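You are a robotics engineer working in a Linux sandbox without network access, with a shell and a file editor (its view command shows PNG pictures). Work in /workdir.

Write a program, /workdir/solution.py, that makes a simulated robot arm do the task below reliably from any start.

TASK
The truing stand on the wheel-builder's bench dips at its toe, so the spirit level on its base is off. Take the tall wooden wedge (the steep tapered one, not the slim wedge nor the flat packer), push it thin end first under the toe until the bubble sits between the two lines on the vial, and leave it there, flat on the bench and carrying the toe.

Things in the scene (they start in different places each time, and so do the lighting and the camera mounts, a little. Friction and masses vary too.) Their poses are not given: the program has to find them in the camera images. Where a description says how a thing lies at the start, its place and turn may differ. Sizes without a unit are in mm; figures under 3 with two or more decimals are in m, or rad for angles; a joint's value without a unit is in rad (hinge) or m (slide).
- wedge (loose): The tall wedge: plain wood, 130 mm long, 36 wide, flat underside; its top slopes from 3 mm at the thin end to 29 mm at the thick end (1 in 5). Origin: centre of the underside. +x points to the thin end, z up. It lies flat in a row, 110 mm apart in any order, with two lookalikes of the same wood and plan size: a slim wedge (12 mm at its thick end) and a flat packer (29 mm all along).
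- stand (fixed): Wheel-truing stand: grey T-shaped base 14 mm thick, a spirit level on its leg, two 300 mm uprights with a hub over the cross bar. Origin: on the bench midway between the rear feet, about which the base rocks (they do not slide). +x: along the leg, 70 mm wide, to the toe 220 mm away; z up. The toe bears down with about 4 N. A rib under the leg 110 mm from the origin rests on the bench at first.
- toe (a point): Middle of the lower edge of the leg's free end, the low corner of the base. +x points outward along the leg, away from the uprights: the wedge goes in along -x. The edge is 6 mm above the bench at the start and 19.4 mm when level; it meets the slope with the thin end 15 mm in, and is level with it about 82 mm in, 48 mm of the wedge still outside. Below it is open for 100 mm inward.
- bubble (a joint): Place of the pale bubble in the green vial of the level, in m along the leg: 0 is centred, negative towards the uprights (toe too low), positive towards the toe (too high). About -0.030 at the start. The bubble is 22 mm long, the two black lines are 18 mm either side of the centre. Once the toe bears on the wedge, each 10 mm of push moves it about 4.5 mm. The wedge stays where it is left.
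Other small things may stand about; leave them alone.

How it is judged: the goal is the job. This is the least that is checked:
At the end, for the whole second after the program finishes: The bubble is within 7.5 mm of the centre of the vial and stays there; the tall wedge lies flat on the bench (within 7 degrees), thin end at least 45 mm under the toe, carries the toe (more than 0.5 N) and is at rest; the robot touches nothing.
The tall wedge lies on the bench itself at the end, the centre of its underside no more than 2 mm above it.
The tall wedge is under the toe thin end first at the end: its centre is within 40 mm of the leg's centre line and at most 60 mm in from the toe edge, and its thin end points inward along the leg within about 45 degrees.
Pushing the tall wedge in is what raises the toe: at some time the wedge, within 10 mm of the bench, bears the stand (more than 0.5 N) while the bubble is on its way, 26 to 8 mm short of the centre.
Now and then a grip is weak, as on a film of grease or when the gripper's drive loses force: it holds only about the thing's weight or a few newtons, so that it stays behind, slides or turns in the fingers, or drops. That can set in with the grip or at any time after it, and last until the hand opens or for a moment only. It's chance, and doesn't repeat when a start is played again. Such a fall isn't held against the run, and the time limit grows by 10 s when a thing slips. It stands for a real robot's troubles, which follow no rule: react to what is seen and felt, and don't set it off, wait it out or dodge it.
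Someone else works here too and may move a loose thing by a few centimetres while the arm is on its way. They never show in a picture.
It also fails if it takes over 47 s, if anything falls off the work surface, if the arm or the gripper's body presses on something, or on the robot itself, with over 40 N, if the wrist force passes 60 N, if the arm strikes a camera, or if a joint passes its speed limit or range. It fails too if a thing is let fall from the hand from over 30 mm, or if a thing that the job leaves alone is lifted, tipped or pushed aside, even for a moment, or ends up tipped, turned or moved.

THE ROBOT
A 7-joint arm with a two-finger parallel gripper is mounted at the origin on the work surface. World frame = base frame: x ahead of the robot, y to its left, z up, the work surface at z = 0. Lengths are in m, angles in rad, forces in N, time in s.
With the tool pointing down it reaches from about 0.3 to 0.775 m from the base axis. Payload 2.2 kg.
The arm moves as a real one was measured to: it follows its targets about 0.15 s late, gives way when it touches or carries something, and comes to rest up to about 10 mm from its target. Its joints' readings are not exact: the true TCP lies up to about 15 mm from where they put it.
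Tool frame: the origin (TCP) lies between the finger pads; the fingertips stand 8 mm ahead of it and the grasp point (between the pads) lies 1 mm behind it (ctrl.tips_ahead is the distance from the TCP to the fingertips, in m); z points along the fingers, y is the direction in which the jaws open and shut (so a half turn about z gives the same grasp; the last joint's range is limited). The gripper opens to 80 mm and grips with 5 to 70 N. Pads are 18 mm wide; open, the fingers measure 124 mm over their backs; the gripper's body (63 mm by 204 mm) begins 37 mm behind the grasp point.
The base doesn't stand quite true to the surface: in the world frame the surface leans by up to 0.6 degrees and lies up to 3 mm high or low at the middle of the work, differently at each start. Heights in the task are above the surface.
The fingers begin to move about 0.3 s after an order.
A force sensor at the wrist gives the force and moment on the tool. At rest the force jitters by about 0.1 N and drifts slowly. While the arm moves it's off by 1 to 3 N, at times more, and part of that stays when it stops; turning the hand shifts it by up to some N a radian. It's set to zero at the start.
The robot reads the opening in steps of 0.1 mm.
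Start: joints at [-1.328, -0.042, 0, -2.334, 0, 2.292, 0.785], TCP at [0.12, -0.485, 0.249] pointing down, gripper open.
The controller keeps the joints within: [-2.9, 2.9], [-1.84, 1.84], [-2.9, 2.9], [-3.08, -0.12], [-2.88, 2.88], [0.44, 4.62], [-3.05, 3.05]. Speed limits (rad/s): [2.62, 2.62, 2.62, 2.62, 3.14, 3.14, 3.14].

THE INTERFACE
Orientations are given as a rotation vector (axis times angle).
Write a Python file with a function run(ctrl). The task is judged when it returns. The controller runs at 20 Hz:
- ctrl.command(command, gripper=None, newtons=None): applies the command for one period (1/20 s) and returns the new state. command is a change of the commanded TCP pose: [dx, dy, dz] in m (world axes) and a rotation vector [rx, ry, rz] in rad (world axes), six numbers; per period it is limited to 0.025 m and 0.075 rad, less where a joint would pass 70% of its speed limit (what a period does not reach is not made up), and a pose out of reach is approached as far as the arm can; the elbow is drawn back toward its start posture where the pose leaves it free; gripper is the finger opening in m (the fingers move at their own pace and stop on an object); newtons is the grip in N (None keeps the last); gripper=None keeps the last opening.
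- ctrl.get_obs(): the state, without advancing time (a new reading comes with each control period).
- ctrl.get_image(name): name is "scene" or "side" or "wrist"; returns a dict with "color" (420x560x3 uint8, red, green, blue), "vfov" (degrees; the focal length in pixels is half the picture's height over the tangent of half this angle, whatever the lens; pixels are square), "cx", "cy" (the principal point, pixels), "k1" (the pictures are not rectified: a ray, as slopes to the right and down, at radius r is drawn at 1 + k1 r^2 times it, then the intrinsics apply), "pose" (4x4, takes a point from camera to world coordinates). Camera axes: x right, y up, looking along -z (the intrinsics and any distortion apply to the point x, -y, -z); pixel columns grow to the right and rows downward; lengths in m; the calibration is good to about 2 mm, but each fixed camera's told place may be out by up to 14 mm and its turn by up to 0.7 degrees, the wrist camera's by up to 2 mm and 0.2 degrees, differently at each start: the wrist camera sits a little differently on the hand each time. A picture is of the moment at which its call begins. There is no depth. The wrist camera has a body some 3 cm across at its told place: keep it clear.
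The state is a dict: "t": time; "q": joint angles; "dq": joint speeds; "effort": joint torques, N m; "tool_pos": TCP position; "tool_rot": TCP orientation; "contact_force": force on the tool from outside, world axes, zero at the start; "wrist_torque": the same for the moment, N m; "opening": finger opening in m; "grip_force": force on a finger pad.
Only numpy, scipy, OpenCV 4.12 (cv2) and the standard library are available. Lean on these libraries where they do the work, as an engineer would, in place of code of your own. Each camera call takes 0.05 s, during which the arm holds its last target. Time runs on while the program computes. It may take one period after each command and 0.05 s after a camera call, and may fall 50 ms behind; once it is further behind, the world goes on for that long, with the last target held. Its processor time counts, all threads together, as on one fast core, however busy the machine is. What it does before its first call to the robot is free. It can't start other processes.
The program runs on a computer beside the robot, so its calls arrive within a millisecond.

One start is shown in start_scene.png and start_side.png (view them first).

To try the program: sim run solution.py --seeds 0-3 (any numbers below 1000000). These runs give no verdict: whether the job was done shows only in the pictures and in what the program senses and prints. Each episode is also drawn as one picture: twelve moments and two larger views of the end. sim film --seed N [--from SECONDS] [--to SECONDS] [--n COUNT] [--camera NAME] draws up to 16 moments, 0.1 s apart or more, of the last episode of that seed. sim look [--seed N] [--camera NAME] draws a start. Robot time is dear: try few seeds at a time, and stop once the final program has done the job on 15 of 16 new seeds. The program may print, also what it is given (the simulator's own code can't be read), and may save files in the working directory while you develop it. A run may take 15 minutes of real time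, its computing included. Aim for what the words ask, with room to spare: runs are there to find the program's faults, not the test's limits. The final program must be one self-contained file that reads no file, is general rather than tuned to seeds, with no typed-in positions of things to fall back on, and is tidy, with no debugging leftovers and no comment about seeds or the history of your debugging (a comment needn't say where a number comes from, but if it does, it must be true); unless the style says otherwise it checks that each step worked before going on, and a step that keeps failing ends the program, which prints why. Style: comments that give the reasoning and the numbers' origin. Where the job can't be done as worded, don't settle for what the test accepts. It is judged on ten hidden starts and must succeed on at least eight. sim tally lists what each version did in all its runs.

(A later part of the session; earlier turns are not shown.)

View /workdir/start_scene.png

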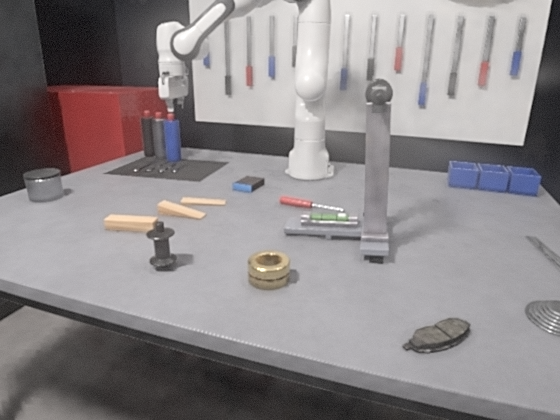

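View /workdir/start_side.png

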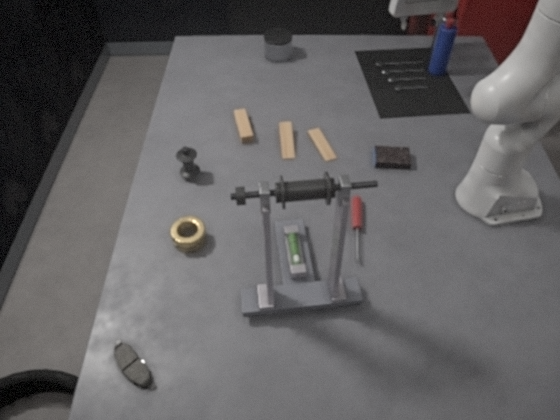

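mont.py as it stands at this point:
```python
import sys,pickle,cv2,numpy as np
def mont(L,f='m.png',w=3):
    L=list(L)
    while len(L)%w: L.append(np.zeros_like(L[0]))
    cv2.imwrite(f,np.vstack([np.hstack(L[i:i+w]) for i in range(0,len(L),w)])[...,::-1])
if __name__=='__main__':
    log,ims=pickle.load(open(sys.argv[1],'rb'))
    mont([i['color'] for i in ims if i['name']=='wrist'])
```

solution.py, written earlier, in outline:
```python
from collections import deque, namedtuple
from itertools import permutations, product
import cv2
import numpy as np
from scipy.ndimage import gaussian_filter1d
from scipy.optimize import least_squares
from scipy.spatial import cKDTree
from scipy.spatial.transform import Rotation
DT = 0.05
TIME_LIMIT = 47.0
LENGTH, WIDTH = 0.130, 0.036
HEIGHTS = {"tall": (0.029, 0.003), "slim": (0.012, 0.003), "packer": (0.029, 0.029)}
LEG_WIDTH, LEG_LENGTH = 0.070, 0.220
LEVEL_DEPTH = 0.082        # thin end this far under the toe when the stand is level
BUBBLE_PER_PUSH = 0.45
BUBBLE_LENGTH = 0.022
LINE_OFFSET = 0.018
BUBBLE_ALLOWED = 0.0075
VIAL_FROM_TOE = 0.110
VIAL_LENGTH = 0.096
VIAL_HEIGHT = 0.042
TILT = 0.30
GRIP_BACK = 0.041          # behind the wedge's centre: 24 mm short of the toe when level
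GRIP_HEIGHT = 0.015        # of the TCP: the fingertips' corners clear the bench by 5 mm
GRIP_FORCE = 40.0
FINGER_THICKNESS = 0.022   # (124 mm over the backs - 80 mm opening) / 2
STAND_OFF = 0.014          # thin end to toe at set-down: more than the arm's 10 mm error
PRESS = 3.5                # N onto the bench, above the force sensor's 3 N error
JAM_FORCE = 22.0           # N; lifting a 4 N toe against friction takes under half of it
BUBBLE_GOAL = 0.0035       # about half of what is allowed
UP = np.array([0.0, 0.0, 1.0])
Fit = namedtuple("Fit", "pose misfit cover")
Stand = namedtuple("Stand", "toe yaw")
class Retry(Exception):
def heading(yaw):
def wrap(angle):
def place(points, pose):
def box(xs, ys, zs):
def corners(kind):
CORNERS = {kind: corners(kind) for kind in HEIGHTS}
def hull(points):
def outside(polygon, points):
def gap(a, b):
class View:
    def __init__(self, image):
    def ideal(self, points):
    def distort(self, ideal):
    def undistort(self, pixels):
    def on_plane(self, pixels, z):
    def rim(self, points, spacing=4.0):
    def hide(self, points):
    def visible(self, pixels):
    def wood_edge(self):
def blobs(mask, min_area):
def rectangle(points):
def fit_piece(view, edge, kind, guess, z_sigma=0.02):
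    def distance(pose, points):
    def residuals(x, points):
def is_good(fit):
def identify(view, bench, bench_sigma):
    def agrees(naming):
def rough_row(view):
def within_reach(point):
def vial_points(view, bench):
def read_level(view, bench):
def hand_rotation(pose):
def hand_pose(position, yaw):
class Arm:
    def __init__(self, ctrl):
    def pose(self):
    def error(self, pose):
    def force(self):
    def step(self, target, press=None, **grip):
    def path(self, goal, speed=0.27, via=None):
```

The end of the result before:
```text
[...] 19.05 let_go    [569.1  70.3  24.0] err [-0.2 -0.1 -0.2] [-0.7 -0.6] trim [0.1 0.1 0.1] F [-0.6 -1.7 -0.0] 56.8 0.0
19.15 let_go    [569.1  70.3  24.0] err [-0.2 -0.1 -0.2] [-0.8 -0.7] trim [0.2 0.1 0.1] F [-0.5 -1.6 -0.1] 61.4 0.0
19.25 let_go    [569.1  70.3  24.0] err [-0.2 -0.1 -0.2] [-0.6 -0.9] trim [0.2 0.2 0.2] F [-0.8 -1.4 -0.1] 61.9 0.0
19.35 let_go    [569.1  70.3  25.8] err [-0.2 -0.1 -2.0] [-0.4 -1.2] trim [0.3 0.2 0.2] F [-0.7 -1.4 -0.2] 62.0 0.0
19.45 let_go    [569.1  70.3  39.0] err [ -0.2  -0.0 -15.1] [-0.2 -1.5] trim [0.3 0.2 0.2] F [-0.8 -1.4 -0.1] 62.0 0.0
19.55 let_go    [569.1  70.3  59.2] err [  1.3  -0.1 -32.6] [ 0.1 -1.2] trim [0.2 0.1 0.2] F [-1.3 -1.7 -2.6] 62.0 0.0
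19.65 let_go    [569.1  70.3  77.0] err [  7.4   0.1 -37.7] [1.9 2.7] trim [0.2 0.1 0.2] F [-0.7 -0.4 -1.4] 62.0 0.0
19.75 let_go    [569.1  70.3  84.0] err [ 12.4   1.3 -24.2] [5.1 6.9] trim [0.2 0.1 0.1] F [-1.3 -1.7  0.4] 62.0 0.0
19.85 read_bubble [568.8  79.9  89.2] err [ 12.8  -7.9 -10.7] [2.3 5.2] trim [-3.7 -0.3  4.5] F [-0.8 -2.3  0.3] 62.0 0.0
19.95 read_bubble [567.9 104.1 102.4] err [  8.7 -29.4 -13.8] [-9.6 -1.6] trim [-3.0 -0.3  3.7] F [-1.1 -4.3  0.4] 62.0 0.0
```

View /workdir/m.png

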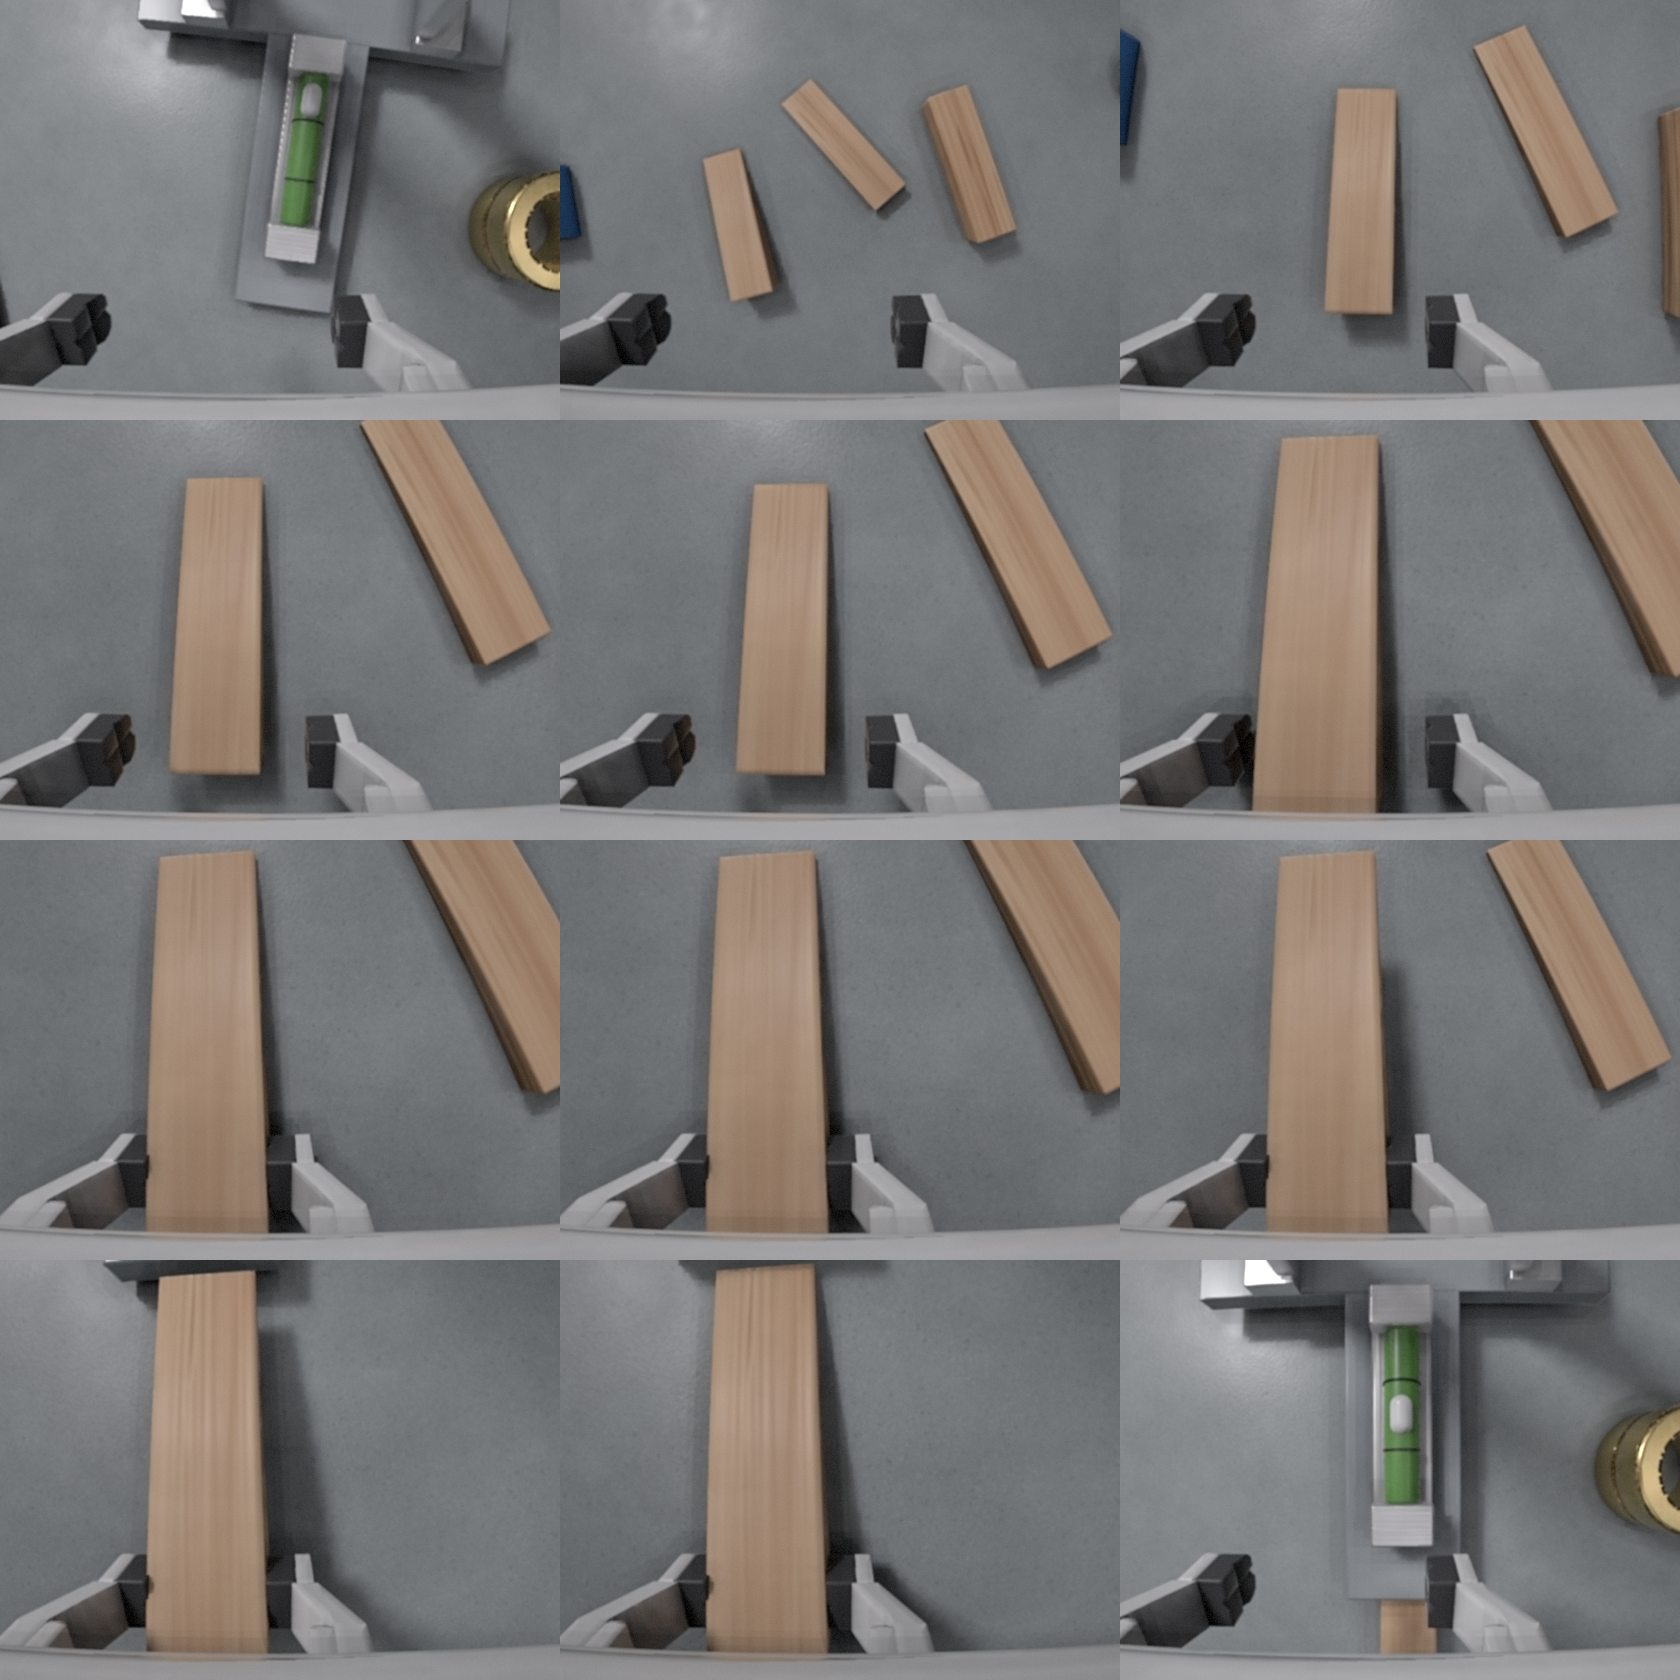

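```bash
cd /workdir; cat > t5.py <<'E'
import pickle,glob,sys
from solution import *
np.set_printoptions(precision=4,suppress=True,linewidth=170)
DH=[(0,.333,0),(0,0,-1),(0,.316,1),(.0825,0,1),(-.0825,.384,-1),(0,0,1),(.088,0,1)]
def jac(q,tcp):
    R=np.eye(3);p=np.zeros(3);C=[]
    for (a,d,al),t in zip(DH,q):
        p=p+R[:,0]*a; R=R@Rotation.from_euler('XZ',[al*np.pi/2,t]).as_matrix(); p=p+R[:,2]*d
        C.append(np.r_[np.cross(R[:,2],tcp-p),R[:,2]])
    return np.array(C).T,R.T@(tcp-p)
log,ims=pickle.load(open(glob.glob('d/r000*')[0],'rb'))
E=[];V=[];T=[]
for tag,t,tr,o in log:
    J,off=jac(o['q'],o['tool_pos'])
    Rs=Rotation.from_rotvec(tr[3:])*hand_rotation(t)
    e=np.r_[t[:3]+tr[:3]-o['tool_pos'],(Rs*Rotation.from_rotvec(o['tool_rot']).inv()).as_rotvec()]
    if o['t']<15.8: E.append(np.linalg.pinv(J)@e);V.append(o['dq']);T.append(o['t'])
print(off)
E=np.array(E);V=np.array(V)
L=[]
for j in range(7):
    m=np.abs(V[:,j])>.015
    A=np.c_[V[m,j],np.sign(V[m,j]),np.ones(m.sum())]; c=np.linalg.lstsq(A,E[m,j],rcond=None)[0]; print(j,c,np.std(A@c-E[m,j]))
    im=np.full((400,400,3),255,np.uint8); cv2.line(im,(0,200),(400,200),(0,0,0)); cv2.line(im,(200,0),(200,400),(0,0,0))
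    cv2.polylines(im,[np.c_[200+V[:,j]*800,200-E[:,j]*3500].astype(np.int32)],False,(200,0,0)); L.append(im)
from mont import mont
mont(L,w=4)
E
python3 t5.py
```

View /workdir/m.png

```text
[ 0.     -0.      0.2112]
0 [ 0.1541 -0.0009  0.0011] 0.010860722737286815
1 [ 0.1902  0.0172 -0.0088] 0.016448752948058587
2 [ 0.0685  0.0064 -0.0039] 0.007436244224040903
3 [ 0.1912  0.0135 -0.0038] 0.013541348715110259
4 [0.1645 0.0171 0.0055] 0.0073248347490745555
5 [ 0.1587  0.0271 -0.0013] 0.012609284119201942
6 [ 0.2012  0.0124 -0.0045] 0.023411388698331318
```

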